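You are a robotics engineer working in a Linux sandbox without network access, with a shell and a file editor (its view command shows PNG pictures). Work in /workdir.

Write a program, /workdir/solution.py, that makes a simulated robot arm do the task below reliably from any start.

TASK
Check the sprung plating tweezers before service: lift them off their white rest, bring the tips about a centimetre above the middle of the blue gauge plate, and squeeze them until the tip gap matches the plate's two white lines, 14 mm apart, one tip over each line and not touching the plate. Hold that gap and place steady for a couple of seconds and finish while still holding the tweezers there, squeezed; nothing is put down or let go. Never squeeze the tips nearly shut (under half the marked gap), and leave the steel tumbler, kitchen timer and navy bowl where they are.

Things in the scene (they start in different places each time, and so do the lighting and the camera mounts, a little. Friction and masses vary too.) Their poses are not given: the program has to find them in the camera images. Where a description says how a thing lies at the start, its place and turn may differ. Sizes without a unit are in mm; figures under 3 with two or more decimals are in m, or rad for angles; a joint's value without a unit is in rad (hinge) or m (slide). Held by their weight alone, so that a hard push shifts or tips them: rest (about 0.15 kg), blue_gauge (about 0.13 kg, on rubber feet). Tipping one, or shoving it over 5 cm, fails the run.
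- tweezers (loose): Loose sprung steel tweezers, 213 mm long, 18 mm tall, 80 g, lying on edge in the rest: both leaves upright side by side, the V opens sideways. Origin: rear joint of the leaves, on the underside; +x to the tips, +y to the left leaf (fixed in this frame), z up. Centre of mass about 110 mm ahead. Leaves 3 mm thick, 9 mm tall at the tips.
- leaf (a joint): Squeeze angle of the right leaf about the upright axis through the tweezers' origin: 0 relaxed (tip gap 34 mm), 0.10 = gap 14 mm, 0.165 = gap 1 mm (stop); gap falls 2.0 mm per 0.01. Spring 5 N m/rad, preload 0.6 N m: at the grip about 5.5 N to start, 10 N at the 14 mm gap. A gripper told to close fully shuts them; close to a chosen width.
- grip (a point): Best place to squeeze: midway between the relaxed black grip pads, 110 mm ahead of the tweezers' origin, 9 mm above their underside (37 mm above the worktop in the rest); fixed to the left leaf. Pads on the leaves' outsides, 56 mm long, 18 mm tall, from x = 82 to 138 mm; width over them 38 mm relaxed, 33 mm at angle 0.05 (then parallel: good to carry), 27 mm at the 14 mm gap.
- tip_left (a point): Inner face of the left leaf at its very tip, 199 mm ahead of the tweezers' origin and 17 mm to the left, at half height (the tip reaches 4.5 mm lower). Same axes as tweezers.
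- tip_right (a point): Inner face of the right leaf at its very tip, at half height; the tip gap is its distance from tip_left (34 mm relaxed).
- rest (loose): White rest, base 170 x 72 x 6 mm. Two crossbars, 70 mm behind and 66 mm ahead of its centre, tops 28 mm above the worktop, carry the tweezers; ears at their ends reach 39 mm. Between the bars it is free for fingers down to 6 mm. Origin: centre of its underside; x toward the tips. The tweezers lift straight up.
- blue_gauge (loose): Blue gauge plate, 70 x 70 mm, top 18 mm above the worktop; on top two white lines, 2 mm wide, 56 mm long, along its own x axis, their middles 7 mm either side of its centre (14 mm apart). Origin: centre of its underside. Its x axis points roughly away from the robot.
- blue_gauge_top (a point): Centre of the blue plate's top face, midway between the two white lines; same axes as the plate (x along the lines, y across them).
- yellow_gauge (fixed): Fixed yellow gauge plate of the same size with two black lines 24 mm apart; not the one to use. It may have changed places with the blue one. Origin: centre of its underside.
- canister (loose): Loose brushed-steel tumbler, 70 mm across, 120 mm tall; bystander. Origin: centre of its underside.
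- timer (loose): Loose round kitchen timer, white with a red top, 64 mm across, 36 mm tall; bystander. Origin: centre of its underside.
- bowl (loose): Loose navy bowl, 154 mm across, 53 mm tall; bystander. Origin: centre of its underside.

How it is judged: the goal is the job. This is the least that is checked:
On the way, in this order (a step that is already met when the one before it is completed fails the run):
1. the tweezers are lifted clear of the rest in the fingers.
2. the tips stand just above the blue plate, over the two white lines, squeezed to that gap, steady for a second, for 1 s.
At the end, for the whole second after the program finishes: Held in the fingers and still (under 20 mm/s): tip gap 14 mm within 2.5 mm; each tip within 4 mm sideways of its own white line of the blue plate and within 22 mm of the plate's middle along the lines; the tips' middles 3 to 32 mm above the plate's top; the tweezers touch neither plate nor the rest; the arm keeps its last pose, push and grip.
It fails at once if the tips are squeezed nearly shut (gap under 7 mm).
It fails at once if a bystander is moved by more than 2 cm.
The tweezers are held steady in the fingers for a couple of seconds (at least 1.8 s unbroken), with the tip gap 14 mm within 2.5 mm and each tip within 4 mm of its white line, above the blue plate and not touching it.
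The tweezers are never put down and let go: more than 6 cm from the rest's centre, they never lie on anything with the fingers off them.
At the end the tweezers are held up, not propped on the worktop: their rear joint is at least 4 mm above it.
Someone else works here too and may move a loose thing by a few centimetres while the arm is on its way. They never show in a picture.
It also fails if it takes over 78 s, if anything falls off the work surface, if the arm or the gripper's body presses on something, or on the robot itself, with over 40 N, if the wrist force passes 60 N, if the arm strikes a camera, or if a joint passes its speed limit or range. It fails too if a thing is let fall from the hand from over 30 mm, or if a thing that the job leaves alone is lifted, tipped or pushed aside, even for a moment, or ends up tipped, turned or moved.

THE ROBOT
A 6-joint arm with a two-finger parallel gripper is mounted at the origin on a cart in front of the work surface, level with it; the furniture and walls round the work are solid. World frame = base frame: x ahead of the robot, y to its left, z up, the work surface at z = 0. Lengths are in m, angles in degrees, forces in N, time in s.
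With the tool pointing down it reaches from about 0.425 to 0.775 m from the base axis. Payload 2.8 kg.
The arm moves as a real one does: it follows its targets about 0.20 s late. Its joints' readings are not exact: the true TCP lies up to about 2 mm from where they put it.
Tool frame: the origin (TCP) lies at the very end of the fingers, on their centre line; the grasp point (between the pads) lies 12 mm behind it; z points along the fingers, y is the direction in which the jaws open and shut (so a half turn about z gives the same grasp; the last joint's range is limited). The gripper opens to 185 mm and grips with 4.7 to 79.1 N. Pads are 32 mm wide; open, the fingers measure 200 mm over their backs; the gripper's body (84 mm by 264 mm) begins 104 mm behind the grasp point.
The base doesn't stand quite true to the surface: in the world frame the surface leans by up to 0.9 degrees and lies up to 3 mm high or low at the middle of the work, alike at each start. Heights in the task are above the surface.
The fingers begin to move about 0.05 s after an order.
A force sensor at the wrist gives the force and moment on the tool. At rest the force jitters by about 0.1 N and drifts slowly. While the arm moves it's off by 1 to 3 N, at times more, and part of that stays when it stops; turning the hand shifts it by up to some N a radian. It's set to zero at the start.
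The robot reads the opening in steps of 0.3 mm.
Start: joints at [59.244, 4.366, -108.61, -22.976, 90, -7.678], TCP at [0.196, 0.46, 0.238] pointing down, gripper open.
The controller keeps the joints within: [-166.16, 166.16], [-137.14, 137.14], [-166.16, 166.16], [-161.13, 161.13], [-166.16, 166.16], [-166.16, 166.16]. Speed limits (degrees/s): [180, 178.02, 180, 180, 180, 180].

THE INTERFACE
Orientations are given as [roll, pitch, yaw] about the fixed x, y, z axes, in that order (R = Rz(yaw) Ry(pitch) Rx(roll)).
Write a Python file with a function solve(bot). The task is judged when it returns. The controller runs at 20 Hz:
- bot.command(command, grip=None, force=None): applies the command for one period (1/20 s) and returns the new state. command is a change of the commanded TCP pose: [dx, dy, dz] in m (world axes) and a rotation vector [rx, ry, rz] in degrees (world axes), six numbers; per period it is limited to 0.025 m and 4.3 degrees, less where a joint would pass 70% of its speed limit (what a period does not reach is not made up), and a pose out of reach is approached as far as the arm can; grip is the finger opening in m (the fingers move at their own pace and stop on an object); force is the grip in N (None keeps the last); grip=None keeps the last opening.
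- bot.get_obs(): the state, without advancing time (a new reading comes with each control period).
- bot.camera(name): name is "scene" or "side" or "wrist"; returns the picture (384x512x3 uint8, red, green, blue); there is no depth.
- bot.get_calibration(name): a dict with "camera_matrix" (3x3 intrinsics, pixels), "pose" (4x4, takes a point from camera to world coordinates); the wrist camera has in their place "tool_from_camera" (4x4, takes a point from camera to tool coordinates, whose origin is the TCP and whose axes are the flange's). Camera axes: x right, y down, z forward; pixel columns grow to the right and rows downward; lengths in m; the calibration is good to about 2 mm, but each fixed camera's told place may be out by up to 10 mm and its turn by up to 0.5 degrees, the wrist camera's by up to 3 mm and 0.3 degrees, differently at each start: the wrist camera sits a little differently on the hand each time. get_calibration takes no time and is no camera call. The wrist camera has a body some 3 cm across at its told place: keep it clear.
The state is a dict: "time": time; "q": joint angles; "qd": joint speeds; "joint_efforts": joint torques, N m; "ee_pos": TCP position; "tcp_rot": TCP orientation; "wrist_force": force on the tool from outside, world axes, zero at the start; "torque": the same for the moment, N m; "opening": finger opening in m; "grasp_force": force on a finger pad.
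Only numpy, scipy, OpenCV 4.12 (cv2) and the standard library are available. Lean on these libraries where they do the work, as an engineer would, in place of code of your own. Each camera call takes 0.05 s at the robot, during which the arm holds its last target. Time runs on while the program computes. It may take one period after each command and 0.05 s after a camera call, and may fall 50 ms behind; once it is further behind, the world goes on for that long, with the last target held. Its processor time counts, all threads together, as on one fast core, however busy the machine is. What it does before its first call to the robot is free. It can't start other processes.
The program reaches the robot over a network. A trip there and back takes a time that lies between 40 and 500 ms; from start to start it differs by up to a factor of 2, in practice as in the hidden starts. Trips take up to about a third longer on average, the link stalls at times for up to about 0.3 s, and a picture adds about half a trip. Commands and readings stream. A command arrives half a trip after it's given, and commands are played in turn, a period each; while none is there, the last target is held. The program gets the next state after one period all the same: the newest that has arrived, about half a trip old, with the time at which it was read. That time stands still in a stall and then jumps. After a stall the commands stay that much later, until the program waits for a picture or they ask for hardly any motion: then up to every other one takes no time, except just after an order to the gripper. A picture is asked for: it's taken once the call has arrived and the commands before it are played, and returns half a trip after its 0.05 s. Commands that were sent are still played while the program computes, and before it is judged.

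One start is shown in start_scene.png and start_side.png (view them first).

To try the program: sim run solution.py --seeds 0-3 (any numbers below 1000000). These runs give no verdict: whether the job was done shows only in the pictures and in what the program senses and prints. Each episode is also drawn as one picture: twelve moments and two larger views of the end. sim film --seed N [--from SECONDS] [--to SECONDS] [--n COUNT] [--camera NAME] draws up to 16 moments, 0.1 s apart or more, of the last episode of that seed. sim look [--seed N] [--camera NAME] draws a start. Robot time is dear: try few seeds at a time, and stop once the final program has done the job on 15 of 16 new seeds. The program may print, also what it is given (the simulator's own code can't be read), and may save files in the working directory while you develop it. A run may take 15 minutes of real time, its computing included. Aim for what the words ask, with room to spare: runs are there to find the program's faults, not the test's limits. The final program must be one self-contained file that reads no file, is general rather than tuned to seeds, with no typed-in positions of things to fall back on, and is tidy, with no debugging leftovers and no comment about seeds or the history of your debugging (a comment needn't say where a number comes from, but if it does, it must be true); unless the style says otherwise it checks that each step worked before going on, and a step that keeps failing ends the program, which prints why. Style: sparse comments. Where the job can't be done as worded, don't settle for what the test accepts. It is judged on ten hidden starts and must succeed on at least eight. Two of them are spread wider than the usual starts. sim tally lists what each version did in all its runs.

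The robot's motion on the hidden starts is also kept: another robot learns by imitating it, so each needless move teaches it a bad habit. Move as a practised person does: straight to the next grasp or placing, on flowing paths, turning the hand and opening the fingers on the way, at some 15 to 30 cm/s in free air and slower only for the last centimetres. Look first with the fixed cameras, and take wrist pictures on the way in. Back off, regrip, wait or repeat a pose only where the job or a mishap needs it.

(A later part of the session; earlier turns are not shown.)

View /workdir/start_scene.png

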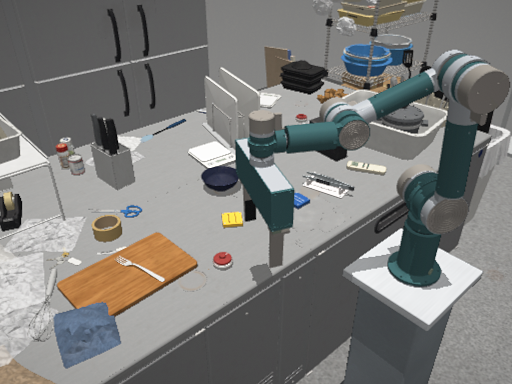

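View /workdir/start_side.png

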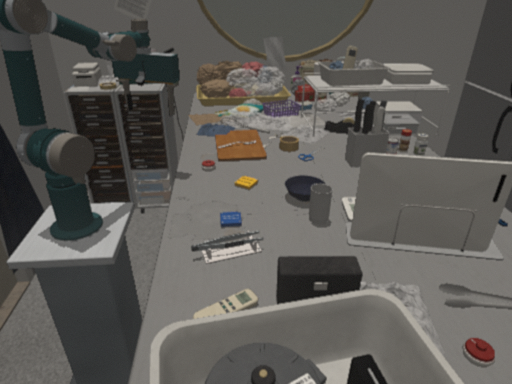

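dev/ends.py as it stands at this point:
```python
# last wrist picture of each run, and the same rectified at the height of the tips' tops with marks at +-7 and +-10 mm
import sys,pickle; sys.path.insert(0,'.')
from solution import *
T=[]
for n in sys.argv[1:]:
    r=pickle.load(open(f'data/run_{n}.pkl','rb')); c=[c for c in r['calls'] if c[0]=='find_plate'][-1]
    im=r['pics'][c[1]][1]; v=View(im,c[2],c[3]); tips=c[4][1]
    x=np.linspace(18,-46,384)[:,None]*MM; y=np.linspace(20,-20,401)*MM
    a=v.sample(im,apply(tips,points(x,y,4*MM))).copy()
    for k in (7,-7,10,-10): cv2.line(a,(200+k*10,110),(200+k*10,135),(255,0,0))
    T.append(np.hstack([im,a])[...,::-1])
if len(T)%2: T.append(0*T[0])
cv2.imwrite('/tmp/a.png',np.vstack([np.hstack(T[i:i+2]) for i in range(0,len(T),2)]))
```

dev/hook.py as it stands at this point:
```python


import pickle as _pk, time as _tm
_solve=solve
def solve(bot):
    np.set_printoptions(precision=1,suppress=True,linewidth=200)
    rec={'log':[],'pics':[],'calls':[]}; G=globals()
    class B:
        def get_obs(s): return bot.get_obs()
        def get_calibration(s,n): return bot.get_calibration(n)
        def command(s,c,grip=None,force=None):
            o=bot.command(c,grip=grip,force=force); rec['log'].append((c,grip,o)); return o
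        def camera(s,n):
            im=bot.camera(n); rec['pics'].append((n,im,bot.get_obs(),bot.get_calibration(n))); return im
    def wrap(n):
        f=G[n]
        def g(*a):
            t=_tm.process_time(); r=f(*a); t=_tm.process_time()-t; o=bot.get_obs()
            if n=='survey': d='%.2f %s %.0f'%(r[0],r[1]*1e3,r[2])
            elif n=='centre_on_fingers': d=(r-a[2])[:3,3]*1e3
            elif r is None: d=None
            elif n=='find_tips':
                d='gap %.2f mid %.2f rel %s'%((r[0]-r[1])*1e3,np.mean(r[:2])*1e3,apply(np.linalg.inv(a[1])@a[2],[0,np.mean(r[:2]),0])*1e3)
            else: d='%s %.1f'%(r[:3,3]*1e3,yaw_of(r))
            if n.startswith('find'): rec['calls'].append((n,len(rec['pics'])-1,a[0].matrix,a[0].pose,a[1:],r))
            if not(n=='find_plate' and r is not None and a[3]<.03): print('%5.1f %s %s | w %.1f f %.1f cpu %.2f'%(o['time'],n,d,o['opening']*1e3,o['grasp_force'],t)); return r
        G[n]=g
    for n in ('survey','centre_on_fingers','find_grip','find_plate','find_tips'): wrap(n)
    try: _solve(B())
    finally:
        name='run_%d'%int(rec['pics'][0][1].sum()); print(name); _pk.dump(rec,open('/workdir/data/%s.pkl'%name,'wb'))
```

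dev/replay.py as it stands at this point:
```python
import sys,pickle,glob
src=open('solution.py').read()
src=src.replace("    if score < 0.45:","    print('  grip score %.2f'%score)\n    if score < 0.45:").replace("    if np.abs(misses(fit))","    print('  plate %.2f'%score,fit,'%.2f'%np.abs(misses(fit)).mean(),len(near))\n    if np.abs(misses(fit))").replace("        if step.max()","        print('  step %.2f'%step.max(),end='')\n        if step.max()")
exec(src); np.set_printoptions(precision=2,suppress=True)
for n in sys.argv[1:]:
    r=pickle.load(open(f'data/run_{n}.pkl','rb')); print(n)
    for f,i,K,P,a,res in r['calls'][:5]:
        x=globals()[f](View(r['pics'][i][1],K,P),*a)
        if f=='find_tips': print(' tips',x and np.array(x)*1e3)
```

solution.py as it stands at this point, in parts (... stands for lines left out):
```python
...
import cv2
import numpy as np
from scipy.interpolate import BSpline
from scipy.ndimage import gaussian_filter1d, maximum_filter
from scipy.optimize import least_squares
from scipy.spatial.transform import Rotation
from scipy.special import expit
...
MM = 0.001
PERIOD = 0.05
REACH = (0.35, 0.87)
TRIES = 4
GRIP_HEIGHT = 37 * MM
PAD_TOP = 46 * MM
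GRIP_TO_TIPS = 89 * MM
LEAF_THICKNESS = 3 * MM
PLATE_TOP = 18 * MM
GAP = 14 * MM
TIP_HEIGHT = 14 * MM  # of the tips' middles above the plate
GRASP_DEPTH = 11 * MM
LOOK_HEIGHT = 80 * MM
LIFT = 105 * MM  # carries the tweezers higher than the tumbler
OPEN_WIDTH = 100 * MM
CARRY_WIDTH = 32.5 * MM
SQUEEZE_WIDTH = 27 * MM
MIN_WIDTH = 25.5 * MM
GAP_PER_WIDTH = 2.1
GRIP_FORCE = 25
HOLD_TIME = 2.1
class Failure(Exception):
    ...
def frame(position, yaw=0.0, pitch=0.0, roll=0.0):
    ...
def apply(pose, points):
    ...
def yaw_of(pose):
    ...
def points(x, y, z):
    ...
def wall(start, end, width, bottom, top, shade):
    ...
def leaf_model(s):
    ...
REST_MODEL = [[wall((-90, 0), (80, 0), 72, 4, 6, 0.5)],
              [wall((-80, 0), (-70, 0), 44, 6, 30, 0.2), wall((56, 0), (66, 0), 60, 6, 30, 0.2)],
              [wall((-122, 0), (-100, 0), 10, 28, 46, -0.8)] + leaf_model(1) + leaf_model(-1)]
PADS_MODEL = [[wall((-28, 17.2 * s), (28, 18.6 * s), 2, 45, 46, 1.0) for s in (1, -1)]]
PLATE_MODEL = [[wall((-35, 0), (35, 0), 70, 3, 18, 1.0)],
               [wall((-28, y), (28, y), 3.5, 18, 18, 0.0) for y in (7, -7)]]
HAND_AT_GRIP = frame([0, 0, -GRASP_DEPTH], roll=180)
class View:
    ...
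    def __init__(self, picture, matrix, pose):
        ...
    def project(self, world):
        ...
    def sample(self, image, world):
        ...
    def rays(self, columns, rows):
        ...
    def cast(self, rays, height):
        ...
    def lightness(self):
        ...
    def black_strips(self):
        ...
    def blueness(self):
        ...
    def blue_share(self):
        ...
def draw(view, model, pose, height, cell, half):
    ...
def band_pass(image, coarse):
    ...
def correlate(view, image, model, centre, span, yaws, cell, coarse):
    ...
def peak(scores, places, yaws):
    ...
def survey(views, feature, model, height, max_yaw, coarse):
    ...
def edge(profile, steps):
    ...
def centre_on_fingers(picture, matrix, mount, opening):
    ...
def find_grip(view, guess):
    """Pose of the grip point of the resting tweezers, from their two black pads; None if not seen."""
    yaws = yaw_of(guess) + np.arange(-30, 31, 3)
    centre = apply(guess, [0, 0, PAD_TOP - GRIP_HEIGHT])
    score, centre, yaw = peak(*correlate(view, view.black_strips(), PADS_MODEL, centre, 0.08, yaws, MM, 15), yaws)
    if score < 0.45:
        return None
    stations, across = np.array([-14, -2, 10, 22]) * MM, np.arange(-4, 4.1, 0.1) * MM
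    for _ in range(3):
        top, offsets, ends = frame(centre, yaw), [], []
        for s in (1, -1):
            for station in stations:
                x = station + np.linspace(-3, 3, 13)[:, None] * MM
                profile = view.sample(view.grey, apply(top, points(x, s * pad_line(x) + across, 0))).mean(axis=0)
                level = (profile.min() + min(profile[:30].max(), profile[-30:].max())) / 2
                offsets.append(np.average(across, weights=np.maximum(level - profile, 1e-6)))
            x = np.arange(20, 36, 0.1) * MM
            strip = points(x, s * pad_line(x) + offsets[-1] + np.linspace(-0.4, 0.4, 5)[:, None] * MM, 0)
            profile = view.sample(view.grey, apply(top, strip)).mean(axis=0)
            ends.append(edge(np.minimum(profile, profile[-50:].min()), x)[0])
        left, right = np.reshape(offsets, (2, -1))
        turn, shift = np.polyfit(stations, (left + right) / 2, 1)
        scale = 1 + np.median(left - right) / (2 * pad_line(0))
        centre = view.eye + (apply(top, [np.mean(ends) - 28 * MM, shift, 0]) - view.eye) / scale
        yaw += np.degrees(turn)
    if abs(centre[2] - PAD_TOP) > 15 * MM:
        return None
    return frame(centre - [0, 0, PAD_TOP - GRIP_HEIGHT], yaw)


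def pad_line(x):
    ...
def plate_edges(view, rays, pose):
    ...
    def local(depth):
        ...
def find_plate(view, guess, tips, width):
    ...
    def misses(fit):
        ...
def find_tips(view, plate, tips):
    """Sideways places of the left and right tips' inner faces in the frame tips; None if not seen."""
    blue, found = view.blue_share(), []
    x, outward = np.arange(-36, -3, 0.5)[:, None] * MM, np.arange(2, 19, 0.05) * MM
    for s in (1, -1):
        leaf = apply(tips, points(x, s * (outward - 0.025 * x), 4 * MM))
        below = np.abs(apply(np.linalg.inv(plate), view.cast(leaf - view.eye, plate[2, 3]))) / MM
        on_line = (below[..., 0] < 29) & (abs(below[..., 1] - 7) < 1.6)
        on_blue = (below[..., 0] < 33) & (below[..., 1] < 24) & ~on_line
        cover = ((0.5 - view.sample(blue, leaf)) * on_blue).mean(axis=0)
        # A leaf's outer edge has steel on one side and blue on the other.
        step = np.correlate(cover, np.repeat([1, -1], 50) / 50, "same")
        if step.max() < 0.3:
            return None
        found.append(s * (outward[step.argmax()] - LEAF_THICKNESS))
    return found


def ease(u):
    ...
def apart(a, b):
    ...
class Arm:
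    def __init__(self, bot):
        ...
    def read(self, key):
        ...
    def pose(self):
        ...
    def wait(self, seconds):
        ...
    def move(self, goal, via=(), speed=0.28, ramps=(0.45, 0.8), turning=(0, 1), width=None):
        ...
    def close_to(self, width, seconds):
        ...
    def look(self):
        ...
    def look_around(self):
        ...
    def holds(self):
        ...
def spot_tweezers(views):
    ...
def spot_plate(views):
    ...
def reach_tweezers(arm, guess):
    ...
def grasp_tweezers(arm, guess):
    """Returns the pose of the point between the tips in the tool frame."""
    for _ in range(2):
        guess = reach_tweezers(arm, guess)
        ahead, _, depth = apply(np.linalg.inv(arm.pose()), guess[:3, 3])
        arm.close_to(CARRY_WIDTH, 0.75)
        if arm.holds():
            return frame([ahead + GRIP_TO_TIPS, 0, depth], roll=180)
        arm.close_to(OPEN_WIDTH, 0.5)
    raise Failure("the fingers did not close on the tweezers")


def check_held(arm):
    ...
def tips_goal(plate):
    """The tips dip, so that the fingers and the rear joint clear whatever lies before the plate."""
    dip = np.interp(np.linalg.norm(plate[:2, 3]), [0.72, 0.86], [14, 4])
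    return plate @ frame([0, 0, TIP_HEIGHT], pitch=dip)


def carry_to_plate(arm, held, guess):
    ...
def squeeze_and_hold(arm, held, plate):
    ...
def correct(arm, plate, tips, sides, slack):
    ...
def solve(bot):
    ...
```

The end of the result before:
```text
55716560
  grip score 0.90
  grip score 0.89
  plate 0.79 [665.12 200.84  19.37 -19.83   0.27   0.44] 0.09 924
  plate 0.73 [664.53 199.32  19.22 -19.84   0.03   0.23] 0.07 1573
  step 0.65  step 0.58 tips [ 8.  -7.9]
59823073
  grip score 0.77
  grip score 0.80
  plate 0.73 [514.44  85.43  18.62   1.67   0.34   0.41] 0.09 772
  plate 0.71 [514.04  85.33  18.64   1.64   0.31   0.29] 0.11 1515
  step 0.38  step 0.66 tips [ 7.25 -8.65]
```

```bash
cd /workdir; sed -i 's/if step.max() < 0.3:/if step.max() < 0.2:/' solution.py; cat solution.py dev/hook.py > dev/dbg.py; for s in 117 135 141 151; do sim run dev/dbg.py --seeds $s; done 2>&1 | tee /tmp/out.txt; N=$(grep -o 'run_[0-9]*' /tmp/out.txt | cut -c5-); python3 dev/replay.py $N; python3 dev/ends.py $N
```

View /tmp/a.png

```text
seed 117: ran (29.76 s, 1.12 s of it while the program computed)
  peaks (forces smoothed over 0.04 s; joint_speed as a share of its limit): {'wrist_N': 2.17, 'joint_speed': 0.27}; upsets: ['blue_gauge was moved 29 mm at 2.5 s']
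  printed:
      1.0 survey 0.77 [ 410.2 -287.8   20. ] 2 | w 184.7 f 0.0 cpu 0.26
      1.1 survey 1.13 [455.7 370.7  18. ] -11 | w 184.7 f 0.0 cpu 0.09
      5.5 centre_on_fingers [ 0.  -0.1 -3.4] | w 100.2 f 0.0 cpu 0.01
      5.5 find_grip [ 425.8 -294.3   30.3] 2.5 | w 100.2 f 0.0 cpu 0.03
      7.3 find_grip [ 425.6 -292.5   29.7] 1.8 | w 100.2 f 0.0 cpu 0.03
     12.7 find_plate [486.2 393.5  17.9] -7.3 | w 32.8 f 7.3 cpu 0.08
     18.5 survey 1.08 [469.2 397.5  18. ] -11 | w 27.1 f 10.8 cpu 0.10
     21.7 survey 1.11 [469.8 397.5  18. ] -11 | w 27.1 f 10.8 cpu 0.09
     25.1 survey 1.10 [469.1 397.5  18. ] -12 | w 27.1 f 10.8 cpu 0.10
     28.3 survey 1.10 [469.3 397.5  18. ] -11 | w 27.1 f 10.8 cpu 0.09
    Stopped: the wrist camera does not find the blue plate.
    run_59868467
seed 117 drawn, picture: /workdir/pics/film_7_117.png
1 run
seed 135: ran (28.14 s, 1.02 s of it while the program computed)
  peaks (forces smoothed over 0.04 s; joint_speed as a share of its limit): {'wrist_N': 2.16, 'joint_speed': 0.49}
  printed:
      0.9 survey 0.90 [ 530.2 -146.8   20. ] 50 | w 184.7 f 0.0 cpu 0.26
      1.0 survey 0.86 [635. -15.  18.] -12 | w 184.7 f 0.0 cpu 0.10
      4.9 centre_on_fingers [ 0.   1.2 -3.6] | w 100.2 f 0.0 cpu 0.00
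      4.9 find_grip [ 533.3 -158.    36.2] 48.9 | w 100.2 f 0.0 cpu 0.03
      6.5 find_grip [ 533.2 -157.4   32.3] 48.3 | w 100.2 f 0.0 cpu 0.02
      8.1 find_grip [ 533.5 -157.9   32.9] 48.4 | w 100.2 f 0.0 cpu 0.03
     12.0 find_plate [632.9 -33.   19.7] -13.3 | w 32.8 f 7.5 cpu 0.06
     17.5 survey 1.23 [632.5 -15.   18. ] -14 | w 27.1 f 10.8 cpu 0.10
     20.6 survey 1.22 [632.8 -15.   18. ] -14 | w 27.1 f 10.8 cpu 0.09
     23.7 survey 1.22 [632.8 -15.   18. ] -14 | w 27.1 f 10.8 cpu 0.09
     26.7 survey 1.22 [632.8 -15.   18. ] -14 | w 27.1 f 10.8 cpu 0.10
    Stopped: the wrist camera does not find the blue plate.
    run_55806779
seed 135 drawn, picture: /workdir/pics/film_8_135.png
1 run
seed 141: ran (28.18 s, 1.03 s of it while the program computed)
  peaks (forces smoothed over 0.04 s; joint_speed as a share of its limit): {'wrist_N': 2.09, 'joint_speed': 0.26}; upsets: ['blue_gauge was moved 33 mm at 9.6 s']
  printed:
      1.0 survey 0.79 [534.1 -53.6  20. ] -25 | w 184.7 f 0.0 cpu 0.29
      1.1 survey 1.16 [593.1 410.2  18. ] -8 | w 184.7 f 0.0 cpu 0.10
      4.8 centre_on_fingers [ 0.  -0.5  1.2] | w 100.2 f 0.0 cpu 0.01
      4.8 find_grip [528.  -43.1  34.6] -22.4 | w 100.2 f 0.0 cpu 0.02
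      6.5 find_grip [528.2 -42.9  34.1] -22.2 | w 100.2 f 0.0 cpu 0.03
     11.0 find_plate [619.7 387.9  18.4] -3.9 | w 32.8 f 7.3 cpu 0.06
     16.9 survey 1.13 [619.5 392.1  18. ] -8 | w 27.1 f 11.2 cpu 0.10
     20.2 survey 1.13 [619.5 392.2  18. ] -8 | w 27.1 f 11.2 cpu 0.09
     23.5 survey 1.14 [619.5 392.   18. ] -8 | w 27.1 f 11.2 cpu 0.10
     26.8 survey 1.14 [619.5 391.8  18. ] -8 | w 27.1 f 11.2 cpu 0.09
    Stopped: the wrist camera does not find the blue plate.
    run_57859384
seed 141 drawn, picture: /workdir/pics/film_9_141.png
1 run
seed 151: ran (26.97 s, 0.98 s of it while the program computed)
  peaks (forces smoothed over 0.04 s; joint_speed as a share of its limit): {'wrist_N': 2.25, 'joint_speed': 0.25}
  printed:
      1.0 survey 0.79 [ 584.6 -241.3   20. ] 27 | w 184.7 f 0.0 cpu 0.27
      1.1 survey 0.82 [612.5  -7.5  18. ] 17 | w 184.7 f 0.0 cpu 0.09
      5.3 centre_on_fingers [0.  2.  0.4] | w 100.2 f 0.0 cpu 0.01
      5.3 find_grip [ 589.6 -237.2   33.3] 27.8 | w 100.2 f 0.0 cpu 0.03
      7.0 find_grip [ 589.9 -236.7   32. ] 27.7 | w 100.2 f 0.0 cpu 0.03
     10.7 find_plate [619.5   3.8  20.1] 18.0 | w 32.8 f 7.4 cpu 0.08
     16.2 survey 1.13 [607.8  14.5  18. ] 19 | w 27.1 f 11.0 cpu 0.10
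     19.3 survey 1.13 [607.7  14.9  18. ] 19 | w 27.1 f 11.0 cpu 0.09
     22.4 survey 1.13 [608.7  15.6  18. ] 18 | w 27.1 f 11.0 cpu 0.09
     25.6 survey 1.13 [608.7  14.5  18. ] 20 | w 27.1 f 11.0 cpu 0.09
    Stopped: the wrist camera does not find the blue plate.
    run_60543803
seed 151 drawn, picture: /workdir/pics/film_10_151.png
1 run
59868467
  grip score 0.87
  grip score 0.87
  plate 0.78 [486.2  393.49  17.94  -7.3    0.37   0.42] 0.09 850
  plate 0.72 [485.81 393.27  16.99  -7.33   0.32   0.28] 0.11 1409
  plate 0.79 [486.21 393.27  17.27  -7.43   0.27   0.49] 0.10 814
55806779
  grip score 0.91
  grip score 0.89
  grip score 0.88
  plate 0.77 [632.92 -33.04  19.74 -13.31   0.41   0.43] 0.11 823
  plate 0.74 [632.39 -33.27  19.65 -13.47   0.32   0.28] 0.11 1459
57859384
  grip score 0.91
  grip score 0.92
  plate 0.74 [619.66 387.92  18.37  -3.85   0.21   0.41] 0.08 764
  plate 0.72 [619.45 387.08  18.15  -3.86   0.18   0.25] 0.09 1426
  plate 0.78 [619.63 387.27  17.08  -3.87   0.05   0.43] 0.08 808
60543803
  grip score 0.90
  grip score 0.87
  plate 0.79 [619.46   3.83  20.07  18.04   0.32   0.4 ] 0.10 925
  plate 0.74 [619.71   2.73  19.92  18.05   0.28   0.3 ] 0.10 1379
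  plate 0.80 [619.6    2.79  20.05  18.     0.37   0.46] 0.09 928
```

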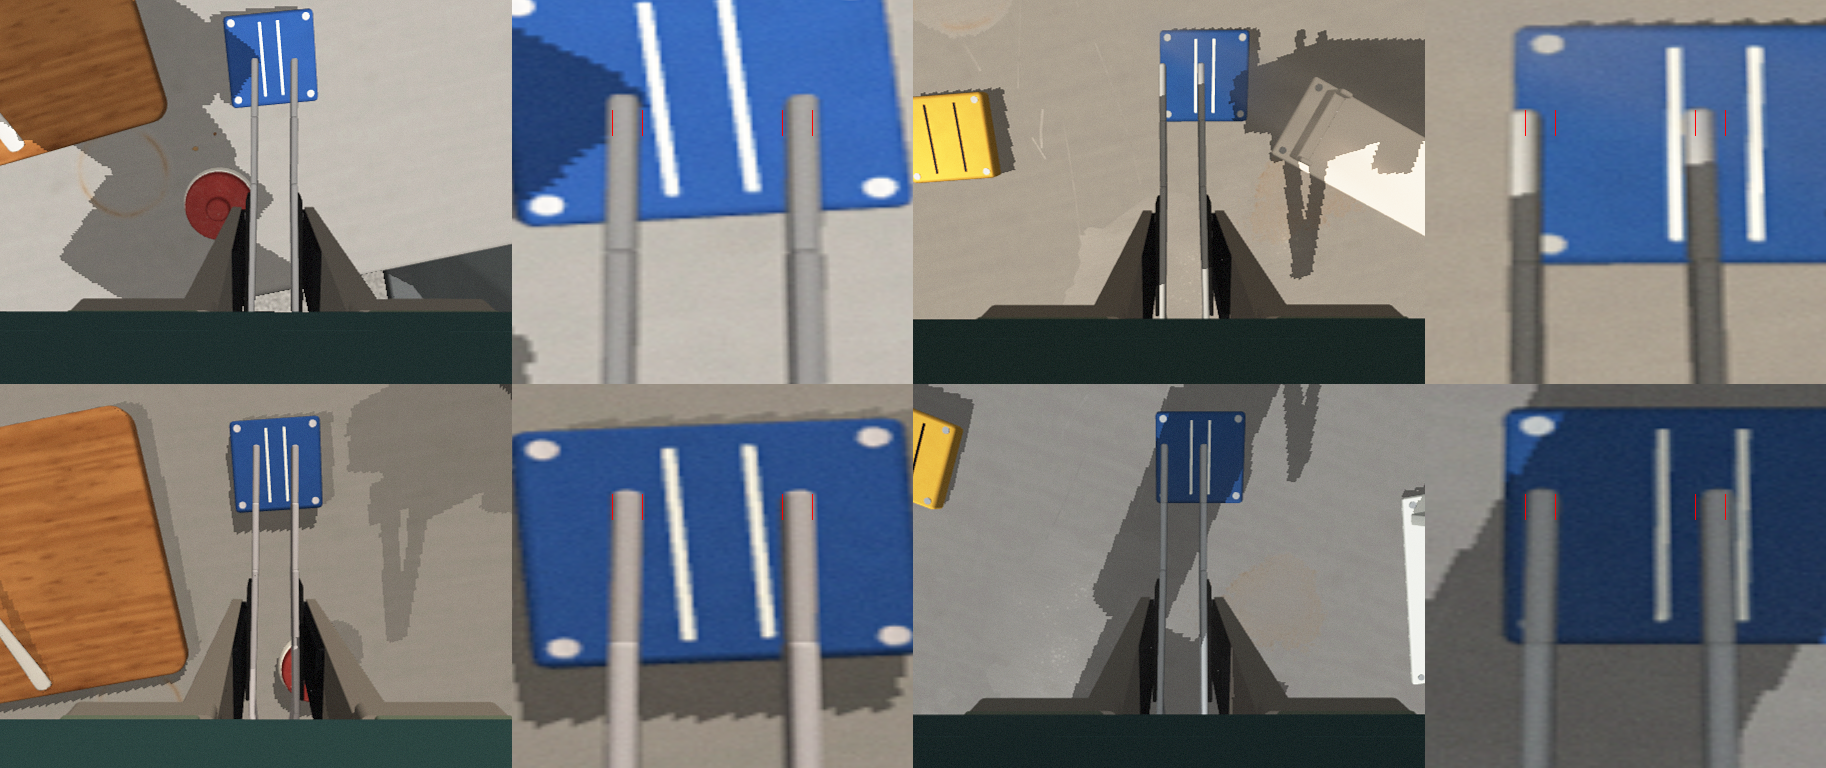

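```bash
cd /workdir; python3 - <<'E'
h=open('dev/hook.py').read()
h=h.replace("t)); return r","t))\n            return r")
open('dev/hook.py','w').write(h)
import pickle
from solution import *
T=[]
for n in '55716560 59823073 59868467 55806779 57859384 60543803'.split():
    r=pickle.load(open(f'data/run_{n}.pkl','rb')); row=[]
    for f,i,K,P,a,res in r['calls'][:2]:
        im=r['pics'][i][1]; v=View(im,K,P); g=res.copy(); g[:3,3]=v.cast(res[:3,3]+[0,0,.009]-v.eye,.0465)
        a=v.sample(im,apply(g,points(np.arange(-45,45,.1)*MM,np.arange(-25,25,.2)[:,None]*MM,0)))[...,::-1].copy()
        for y in(-19,19):
            for x in (-28,28): cv2.drawMarker(a,(450+x*10,int(125+5*(y+np.sign(y)*.025*x))),(0,0,255),0,8)
        row.append(a)
    T.append(np.hstack(row))
cv2.imwrite('/tmp/a.png',np.vstack(T))
E
```

View /tmp/a.png

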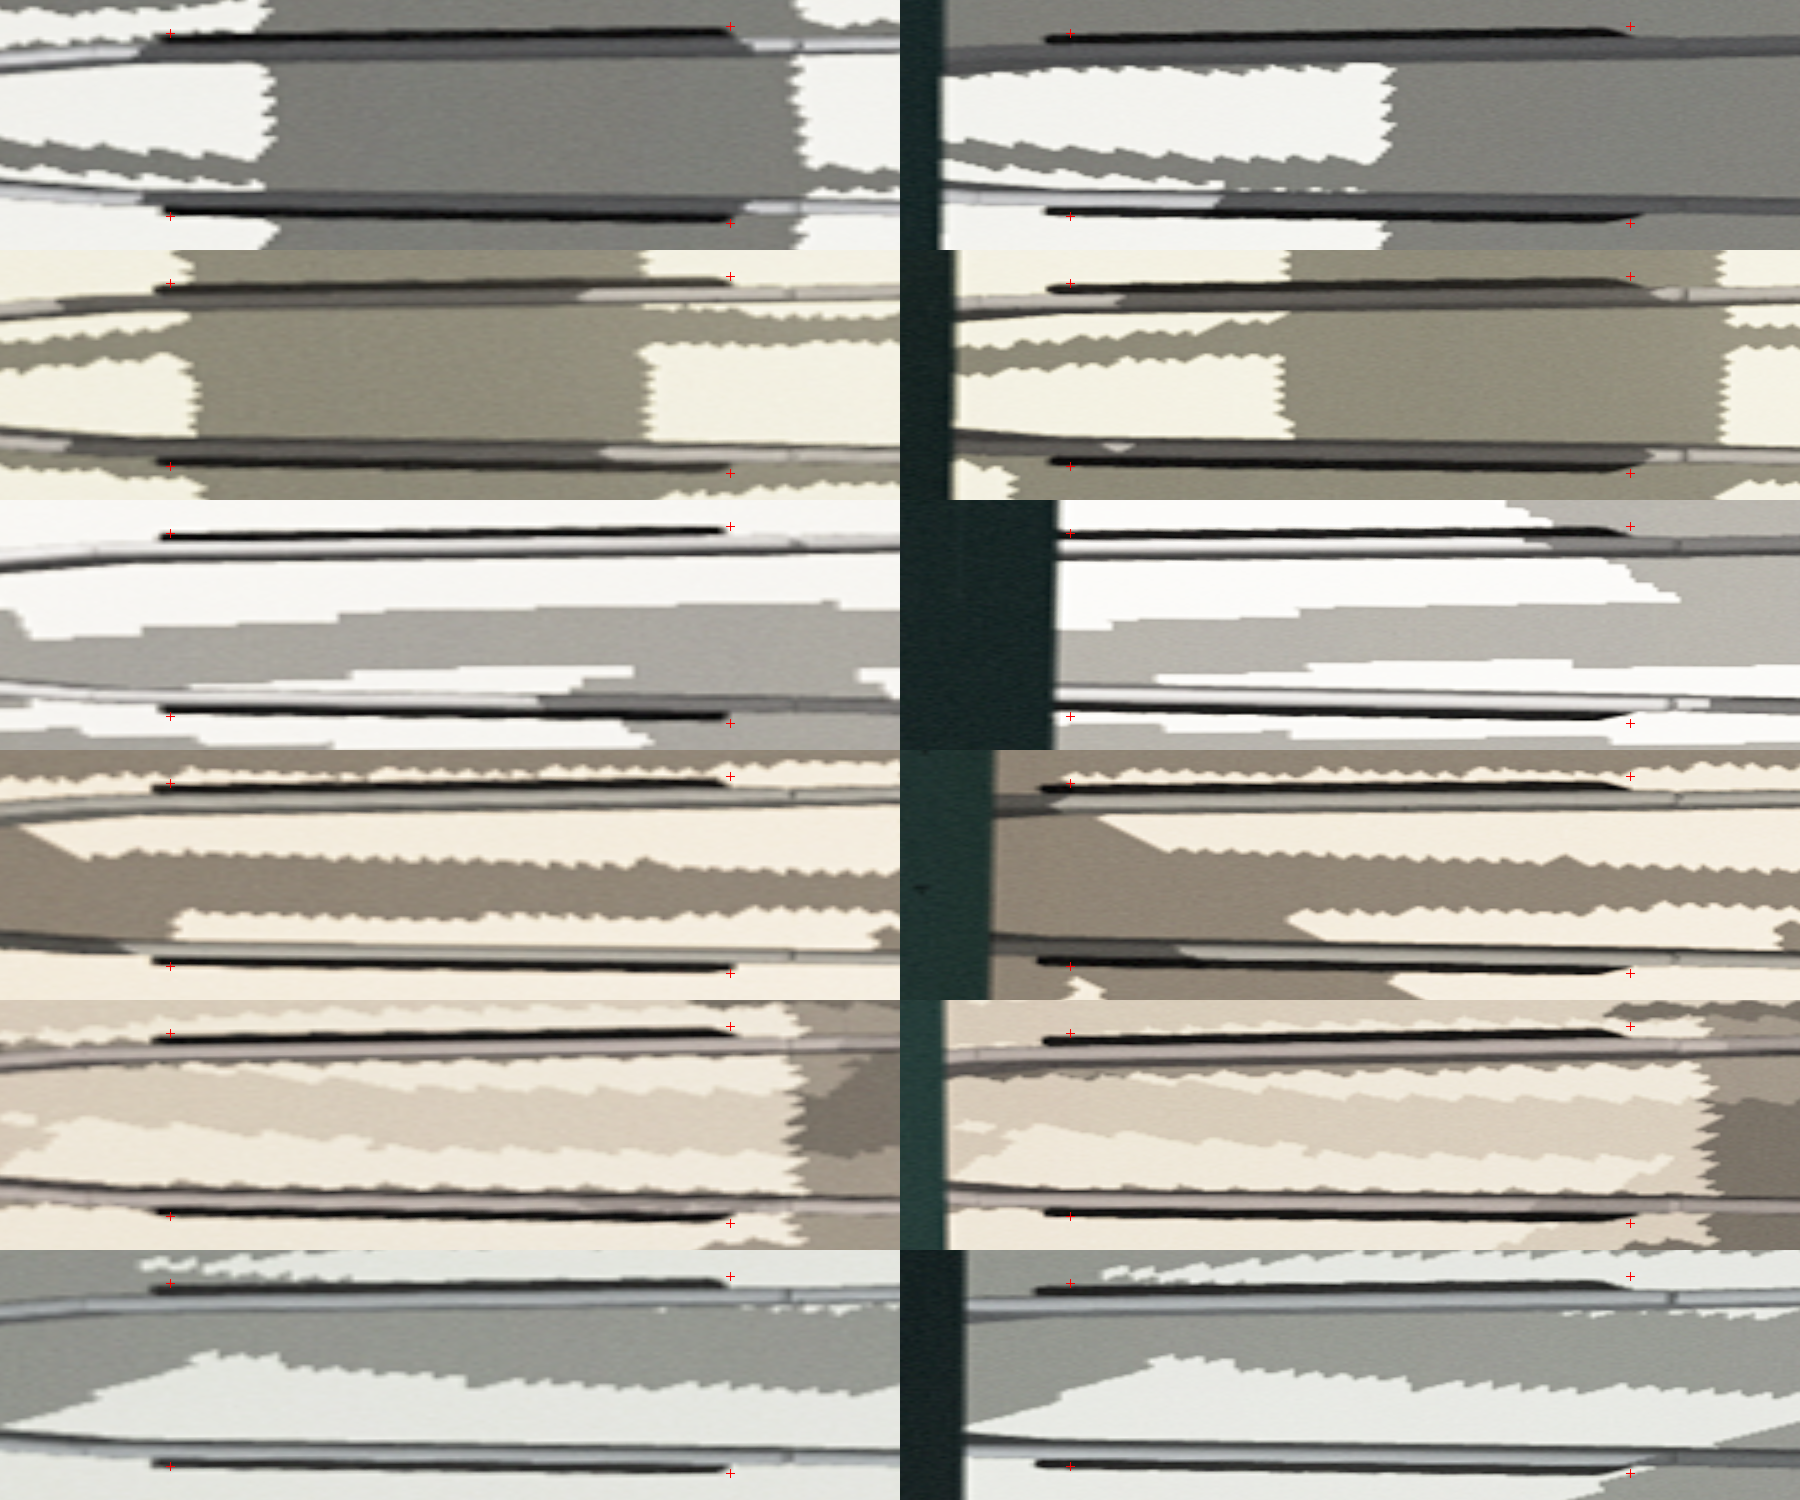

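```bash
cd /workdir; python3 - <<'E'
s=open('solution.py').read()
a=s.index("        scale = 1 + np.median(left");b=s.index("    return frame(centre - [0, 0, PAD_TOP")
s=s[:a]+'''        # The dark strip ends part of the way down the pad's end face.
        end = view.cast(apply(top, [np.mean(ends), 0, 0]) - view.eye, PAD_TOP - 7 * MM)
        centre = apply(top, [(end - centre) @ top[:3, 0] - 28 * MM, shift, 0])
        yaw += np.degrees(turn)
'''+s[b:]
s=s.replace("    for _ in range(3):\n        top, offsets","    for _ in range(2):\n        top, offsets")
s=s.replace("[0.72, 0.86], [14, 4]","[0.76, 0.86], [20, 6]")
open('solution.py','w').write(s)
E
python3 - <<'E'
import pickle
from solution import *
np.set_printoptions(precision=1,suppress=True)
for n in '55716560 59823073 59868467 55806779 57859384 60543803'.split():
    r=pickle.load(open(f'data/run_{n}.pkl','rb')); o=[]
    for f,i,K,P,a,res in r['calls'][:2]:
        g=a[0].copy(); g[2,3]=GRIP_HEIGHT; g=find_grip(View(r['pics'][i][1],K,P),g); o+=[g[:3,3]*1e3,round(float(yaw_of(g)),1)]
    f,i,K,P,a,res=[c for c in r['calls'] if c[0]=='find_plate'][1]
    print(n,*o,np.array(find_tips(View(r['pics'][i][1],K,P),res,a[1]))*1e3,(np.linalg.inv(res)@a[1])[:3,3]*1e3)
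E
cat > dev/go.sh <<'E'
cd /workdir; cat solution.py dev/hook.py > dev/dbg.py
for s in "$@"; do sim run dev/dbg.py --seeds $s; done 2>&1 | tee /tmp/out.txt
python3 dev/ends.py $(grep -o 'run_[0-9]*' /tmp/out.txt | cut -c5-)
E
```

```text
55716560 [ 521.8 -254.6   37. ] -26.7 [ 521.9 -254.2   37. ] -26.6 [ 8.  -7.9] [ 0.7  2.4 15. ]
59823073 [571.6 -83.5  37. ] 44.3 [570.9 -82.8  37. ] 44.1 [ 7.2 -8.6] [ 0.8  0.5 14.9]
59868467 [ 426.  -294.3   37. ] 2.5 [ 425.3 -292.9   37. ] 2.4 [ 7.4 -7.6] [ 0.9  1.  16.3]
55806779 [ 532.8 -158.5   37. ] 48.9 [ 532.7 -157.5   37. ] 48.5 [ 8.3 -6.1] [ 0.8  0.8 15.2]
57859384 [527.5 -42.8  37. ] -22.5 [527.6 -42.4  37. ] -22.4 [ 6.9 -7.3] [ 0.4  1.3 15.2]
60543803 [ 589.4 -237.3   37. ] 27.8 [ 589.1 -236.8   37. ] 27.9 [ 6.9 -7.8] [ 0.5  1.4 15.1]
```

```bash
cd /workdir; bash dev/go.sh 117 135
```

View /tmp/a.png

```text
seed 117: ran (19.04 s, 0.72 s of it while the program computed)
  peaks (forces smoothed over 0.04 s; joint_speed as a share of its limit): {'wrist_N': 1.97, 'joint_speed': 0.32}; upsets: ['blue_gauge was moved 29 mm at 2.5 s']
  printed:
      1.0 survey 0.77 [ 410.2 -287.8   20. ] 2 | w 184.7 f 0.0 cpu 0.25
      1.1 survey 1.13 [455.7 370.7  18. ] -11 | w 184.7 f 0.0 cpu 0.09
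      5.5 centre_on_fingers [ 0.  -0.1 -3.4] | w 100.2 f 0.0 cpu 0.00
      5.5 find_grip [ 426.  -294.3   37. ] 2.5 | w 100.2 f 0.0 cpu 0.03
      7.3 find_grip [ 425.9 -292.8   37. ] 2.4 | w 100.2 f 0.0 cpu 0.03
     12.5 find_plate [486.2 393.5  17.8] -7.3 | w 32.8 f 7.3 cpu 0.07
     15.1 find_tips gap 14.40 mid 0.10 rel [ 0.6  0.8 16. ] | w 27.1 f 10.9 cpu 0.00
     15.9 find_tips gap 14.40 mid 0.10 rel [ 0.6  1.  15.7] | w 27.1 f 10.9 cpu 0.01
     16.8 find_tips gap 14.40 mid 0.10 rel [ 0.6  1.1 15.9] | w 27.1 f 10.9 cpu 0.00
     17.6 find_tips gap 14.40 mid 0.10 rel [ 0.6  1.1 15.8] | w 27.1 f 10.9 cpu 0.01
    Done: holding the tweezers over the blue plate at the marked gap.
    run_59868467
seed 117 drawn, picture: /workdir/pics/film_11_117.png
1 run
seed 135: ran (16.49 s, 0.67 s of it while the program computed)
  peaks (forces smoothed over 0.04 s; joint_speed as a share of its limit): {'wrist_N': 1.71, 'joint_speed': 0.5}
  printed:
      0.9 survey 0.90 [ 530.2 -146.8   20. ] 50 | w 184.7 f 0.0 cpu 0.25
      1.0 survey 0.86 [635. -15.  18.] -12 | w 184.7 f 0.0 cpu 0.09
      4.9 centre_on_fingers [ 0.   1.2 -3.6] | w 100.2 f 0.0 cpu 0.00
      4.9 find_grip [ 532.8 -158.5   37. ] 48.9 | w 100.2 f 0.0 cpu 0.02
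      6.5 find_grip [ 532.8 -157.4   37. ] 48.6 | w 100.2 f 0.0 cpu 0.03
     10.4 find_plate [633.  -33.   20.2] -13.3 | w 32.8 f 7.4 cpu 0.06
     12.8 find_tips gap 13.95 mid -0.12 rel [ 0.3  0.6 15.1] | w 27.1 f 11.1 cpu 0.00
     13.5 find_tips gap 13.95 mid -0.12 rel [ 0.3  0.7 15.2] | w 27.1 f 11.1 cpu 0.00
     14.3 find_tips gap 13.95 mid -0.12 rel [ 0.3  0.7 15.2] | w 27.1 f 11.1 cpu 0.01
     15.1 find_tips gap 13.95 mid -0.12 rel [ 0.3  0.7 15.2] | w 27.1 f 11.1 cpu 0.00
    Done: holding the tweezers over the blue plate at the marked gap.
    run_55806779
seed 135 drawn, picture: /workdir/pics/film_12_135.png
1 run
```

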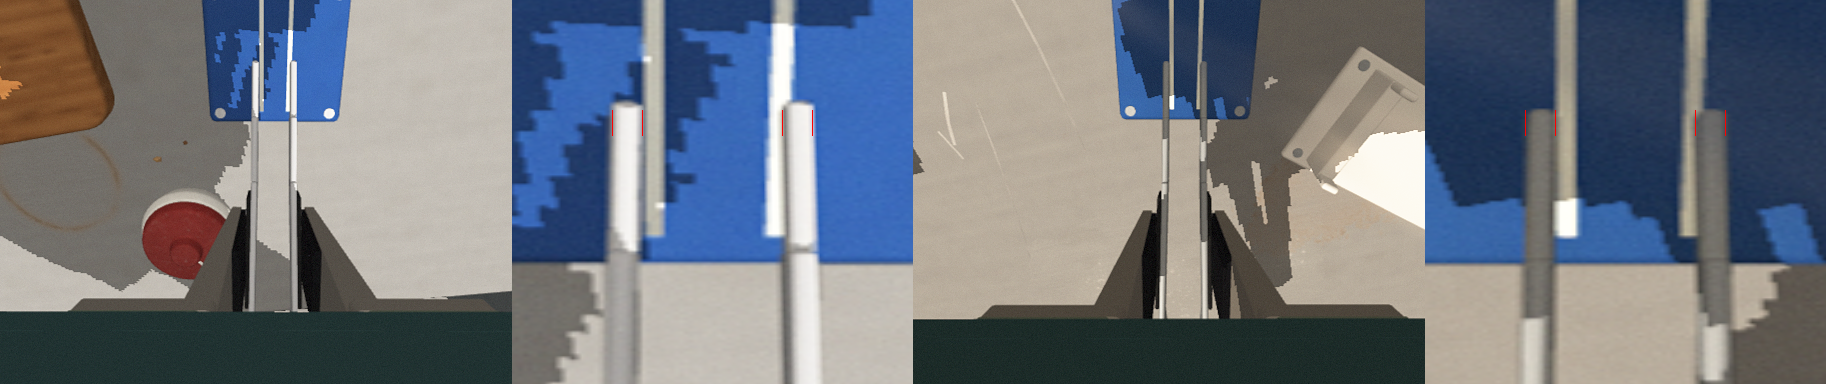

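```bash
cd /workdir; cat > dev/stress.py <<'E'
import sys,pickle; sys.path.insert(0,'.')
from solution import *
np.set_printoptions(precision=1,suppress=True); rng=np.random.default_rng(0); S={}
for n in '55716560 59823073 59868467 55806779 57859384 60543803'.split():
    r=pickle.load(open(f'data/run_{n}.pkl','rb'))
    for name in ('find_grip','find_plate'):
      for k,(f,i,K,P,a,res) in enumerate([c for c in r['calls'] if c[0]==name][:2]):
        im=r['pics'][i][1]; v=View(im,K,P); a=list(a); F=globals()[f]
        if f=='find_grip': a[0][2,3]=GRIP_HEIGHT
        res=F(v,*a)
        for t in range(20):
            an=rng.uniform(0,7); d=rng.uniform(.02,.05)*np.array([np.cos(an),np.sin(an),0]); new=res@frame(d,rng.uniform(-15,15))
            q=points([-.03,.03,.03,-.03],[-.03,-.03,.03,.03],.009*(f=='find_grip'))
            H=cv2.getPerspectiveTransform(v.project(apply(res,q)).astype('f'),v.project(apply(new,q)).astype('f'))
            g=F(View(cv2.warpPerspective(im,H,(512,384),borderMode=cv2.BORDER_REPLICATE),K,P),*a)
            s=S.setdefault((f,k),[0,0,0])
            if g is None: s[1]+=1; print(f,k,'none',d*1e3); continue
            e=(np.linalg.inv(new)@g); bad=np.abs(e[:3,3]).max()>.004 or abs(yaw_of(e))>3; s[2*bad]+=1
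            if bad: print(f,k,'bad',d*1e3,e[:3,3]*1e3,round(yaw_of(e),1))
print('good/none/bad',S)
T=[]
for n in '57859384 60543803'.split():
    r=pickle.load(open(f'data/run_{n}.pkl','rb'))
    for nm,im,o,c in r['pics'][-2:]:
        v=View(im,c['camera_matrix'],c['pose']); t=frame(o['ee_pos'],*o['tcp_rot'][::-1])@frame([0,0,-.011],roll=180)
        a=v.sample(im,apply(t,points(np.arange(-160,140,.35)*MM,0,np.arange(60,-50,-.35)[:,None]*MM)))[...,::-1].copy(); a[171,::6]=(0,0,255); T.append(a)
cv2.imwrite('/tmp/a.png',np.vstack([np.hstack(T[:2]),np.hstack(T[2:])]))
E
OMP_NUM_THREADS=1 python3 dev/stress.py
```

View /tmp/a.png

```text
find_plate 0 bad [ 30.1 -21.2   0. ] [-0.   0.2  4.7] 0.0
find_plate 1 none [-44.1  17.2   0. ]
find_plate 1 none [-15.9 -20.3   0. ]
find_plate 1 none [-19.6 -11.3   0. ]
find_plate 1 none [-13.2 -15.3   0. ]
find_plate 1 none [31.8 20.2  0. ]
find_plate 1 none [-23.6 -29.9   0. ]
find_plate 1 none [-35.1  -2.8   0. ]
find_plate 0 none [ 32.4 -19.    0. ]
find_plate 0 bad [  8.1 -21.    0. ] [-0.6  0.4  4.6] -0.4
find_plate 0 none [ 42.4 -14.    0. ]
find_plate 0 none [ 38.9 -17.6   0. ]
find_plate 0 none [44.4  4.8  0. ]
find_plate 0 none [37.2 25.5  0. ]
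find_plate 0 bad [38.9 -2.5  0. ] [-0.7  0.   8.4] 0.1
find_plate 1 none [-22.8 -14.2   0. ]
find_plate 1 none [-29.8 -16.2   0. ]
find_plate 1 none [-1.4 40.8  0. ]
find_plate 1 none [-37.9 -24.7   0. ]
find_plate 1 none [-27.2  -5.2   0. ]
find_plate 1 none [-31.6  19.8   0. ]
find_plate 1 bad [-11.6 -23.    0. ] [ 6.8 -0.3 -1.7] 0.2
find_plate 1 bad [-41.  -17.3   0. ] [ 36.7  -2.1 -14.8] 1.0
find_plate 1 none [31.6 18.3  0. ]
find_plate 1 none [-27.  10.   0.]
find_plate 0 none [-36.2  19.8   0. ]
find_plate 0 none [-23.9   3.3   0. ]
find_plate 0 none [-37.7  28.8   0. ]
find_plate 0 none [-16.3  45.3   0. ]
find_plate 0 none [-29.1 -17.5   0. ]
find_plate 0 bad [ 26.9 -20.    0. ] [-0.6  0.2  6.5] 0.3
find_plate 0 none [-21.  -38.3   0. ]
find_plate 0 none [-18.8  25.1   0. ]
find_plate 0 none [-44.1  -7.4   0. ]
find_plate 1 bad [19.3 10.8  0. ] [ 0.7 -3.   6.5] -7.0
find_plate 1 none [-23.5  -4.4   0. ]
find_plate 1 none [-24.3  12.5   0. ]
find_plate 1 none [-47.9   9.8   0. ]
find_plate 1 bad [19.5  7.5  0. ] [-1.6  3.4  4.2] 10.3
find_plate 1 none [-27.5 -34.2   0. ]
find_plate 1 bad [-6.2 41.3  0. ] [ 4.4 -0.8  4.5] 0.0
find_plate 1 bad [ 18.1 -27.7   0. ] [ 0.9  6.8 10.4] 17.4
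find_plate 1 none [-44.7   6.3   0. ]
find_plate 1 none [-26.7 -26.9   0. ]
find_plate 1 none [-44.5  -5.6   0. ]
find_plate 0 bad [42.5  2.9  0. ] [  3.3  -0.4 -10.2] -0.1
find_plate 0 bad [39.2  6.8  0. ] [ 2.1  0.1 -4.9] -0.3
find_plate 0 bad [45.8 -1.1  0. ] [0.3 0.7 5.7] 0.0
find_plate 1 none [34.8 10.9  0. ]
find_plate 1 bad [-30.3  30.4   0. ] [14.3  0.6 -3.8] 0.6
find_plate 1 none [-19.  -16.6   0. ]
find_plate 1 none [-22.   43.8   0. ]
find_plate 1 none [28.8  2.3  0. ]
find_plate 1 bad [-20.7 -22.6   0. ] [10.3 -0.2 -1.4] 0.3
find_plate 1 none [34.5  0.1  0. ]
find_plate 1 none [21.7 16.5  0. ]
find_plate 1 none [ 29.1 -12.4   0. ]
find_plate 1 none [-39.6   2.4   0. ]
find_plate 1 none [19.7 12.2  0. ]
find_plate 1 none [-29.6  22.2   0. ]
find_plate 1 none [26.3 30.7  0. ]
find_plate 1 none [-38.3 -12.    0. ]
find_plate 0 none [-11.9 -21.3   0. ]
find_plate 0 bad [32.8 -9.1  0. ] [-0.4  0.4  6.1] -0.1
find_plate 0 none [-32.6  30.7   0. ]
find_plate 0 none [-17.9  39.1   0. ]
find_plate 0 none [-21.9  26.7   0. ]
find_plate 0 none [-15.5 -16.8   0. ]
find_plate 0 none [ 28.5 -14.4   0. ]
find_plate 0 none [  6.4 -49.2   0. ]
find_plate 0 bad [35.9 29.1  0. ] [-0.   0.4  5.2] 0.2
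find_plate 1 none [  4.7 -49.2   0. ]
find_plate 1 none [-19.  -30.8   0. ]
find_plate 1 none [-24.1 -19.7   0. ]
find_plate 1 none [ 26.4 -11.    0. ]
find_plate 1 none [-43.7  -1.1   0. ]
find_plate 1 none [24.5  2.6  0. ]
find_plate 1 none [ -7.9 -41.7   0. ]
find_plate 1 none [-9.5 29.6  0. ]
find_plate 1 none [-18.6 -44.3   0. ]
find_plate 1 bad [-20.8 -16.7   0. ] [ 6.5 -0.7 -4.6] 0.8
find_grip 1 bad [ 28.4 -29.5   0. ] [-9.5  0.2  0. ] -0.3
find_grip 1 bad [-14.2 -15.2   0. ] [-12.6   0.2   0. ] -0.4
find_grip 1 bad [19.2 11.5  0. ] [-11.6   0.2   0. ] -0.4
find_grip 1 bad [-27.9 -33.    0. ] [-13.4   0.2   0. ] -0.4
find_grip 1 bad [ 41.4 -10.8   0. ] [-7.3  0.1  0. ] -0.5
find_plate 0 bad [24.9  9.5  0. ] [-0.5 -0.3  5.7] -0.4
find_plate 0 none [45.5 -7.9  0. ]
find_plate 0 none [41.  10.4  0. ]
find_plate 1 none [23.9 24.8  0. ]
find_plate 1 none [-32.1   1.7   0. ]
find_plate 1 bad [24.5 13.5  0. ] [-2.8  2.6  3.5] 7.0
find_plate 1 none [-44.9 -18.7   0. ]
find_plate 1 none [-31.8  20.    0. ]
find_plate 1 none [32.1 26.5  0. ]
find_plate 1 bad [29.   6.6  0. ] [-4.8  0.7  4.5] 1.3
good/none/bad {('find_grip', 0): [120, 0, 0], ('find_grip', 1): [115, 0, 5], ('find_plate', 0): [88, 22, 10], ('find_plate', 1): [61, 48, 11]}
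```

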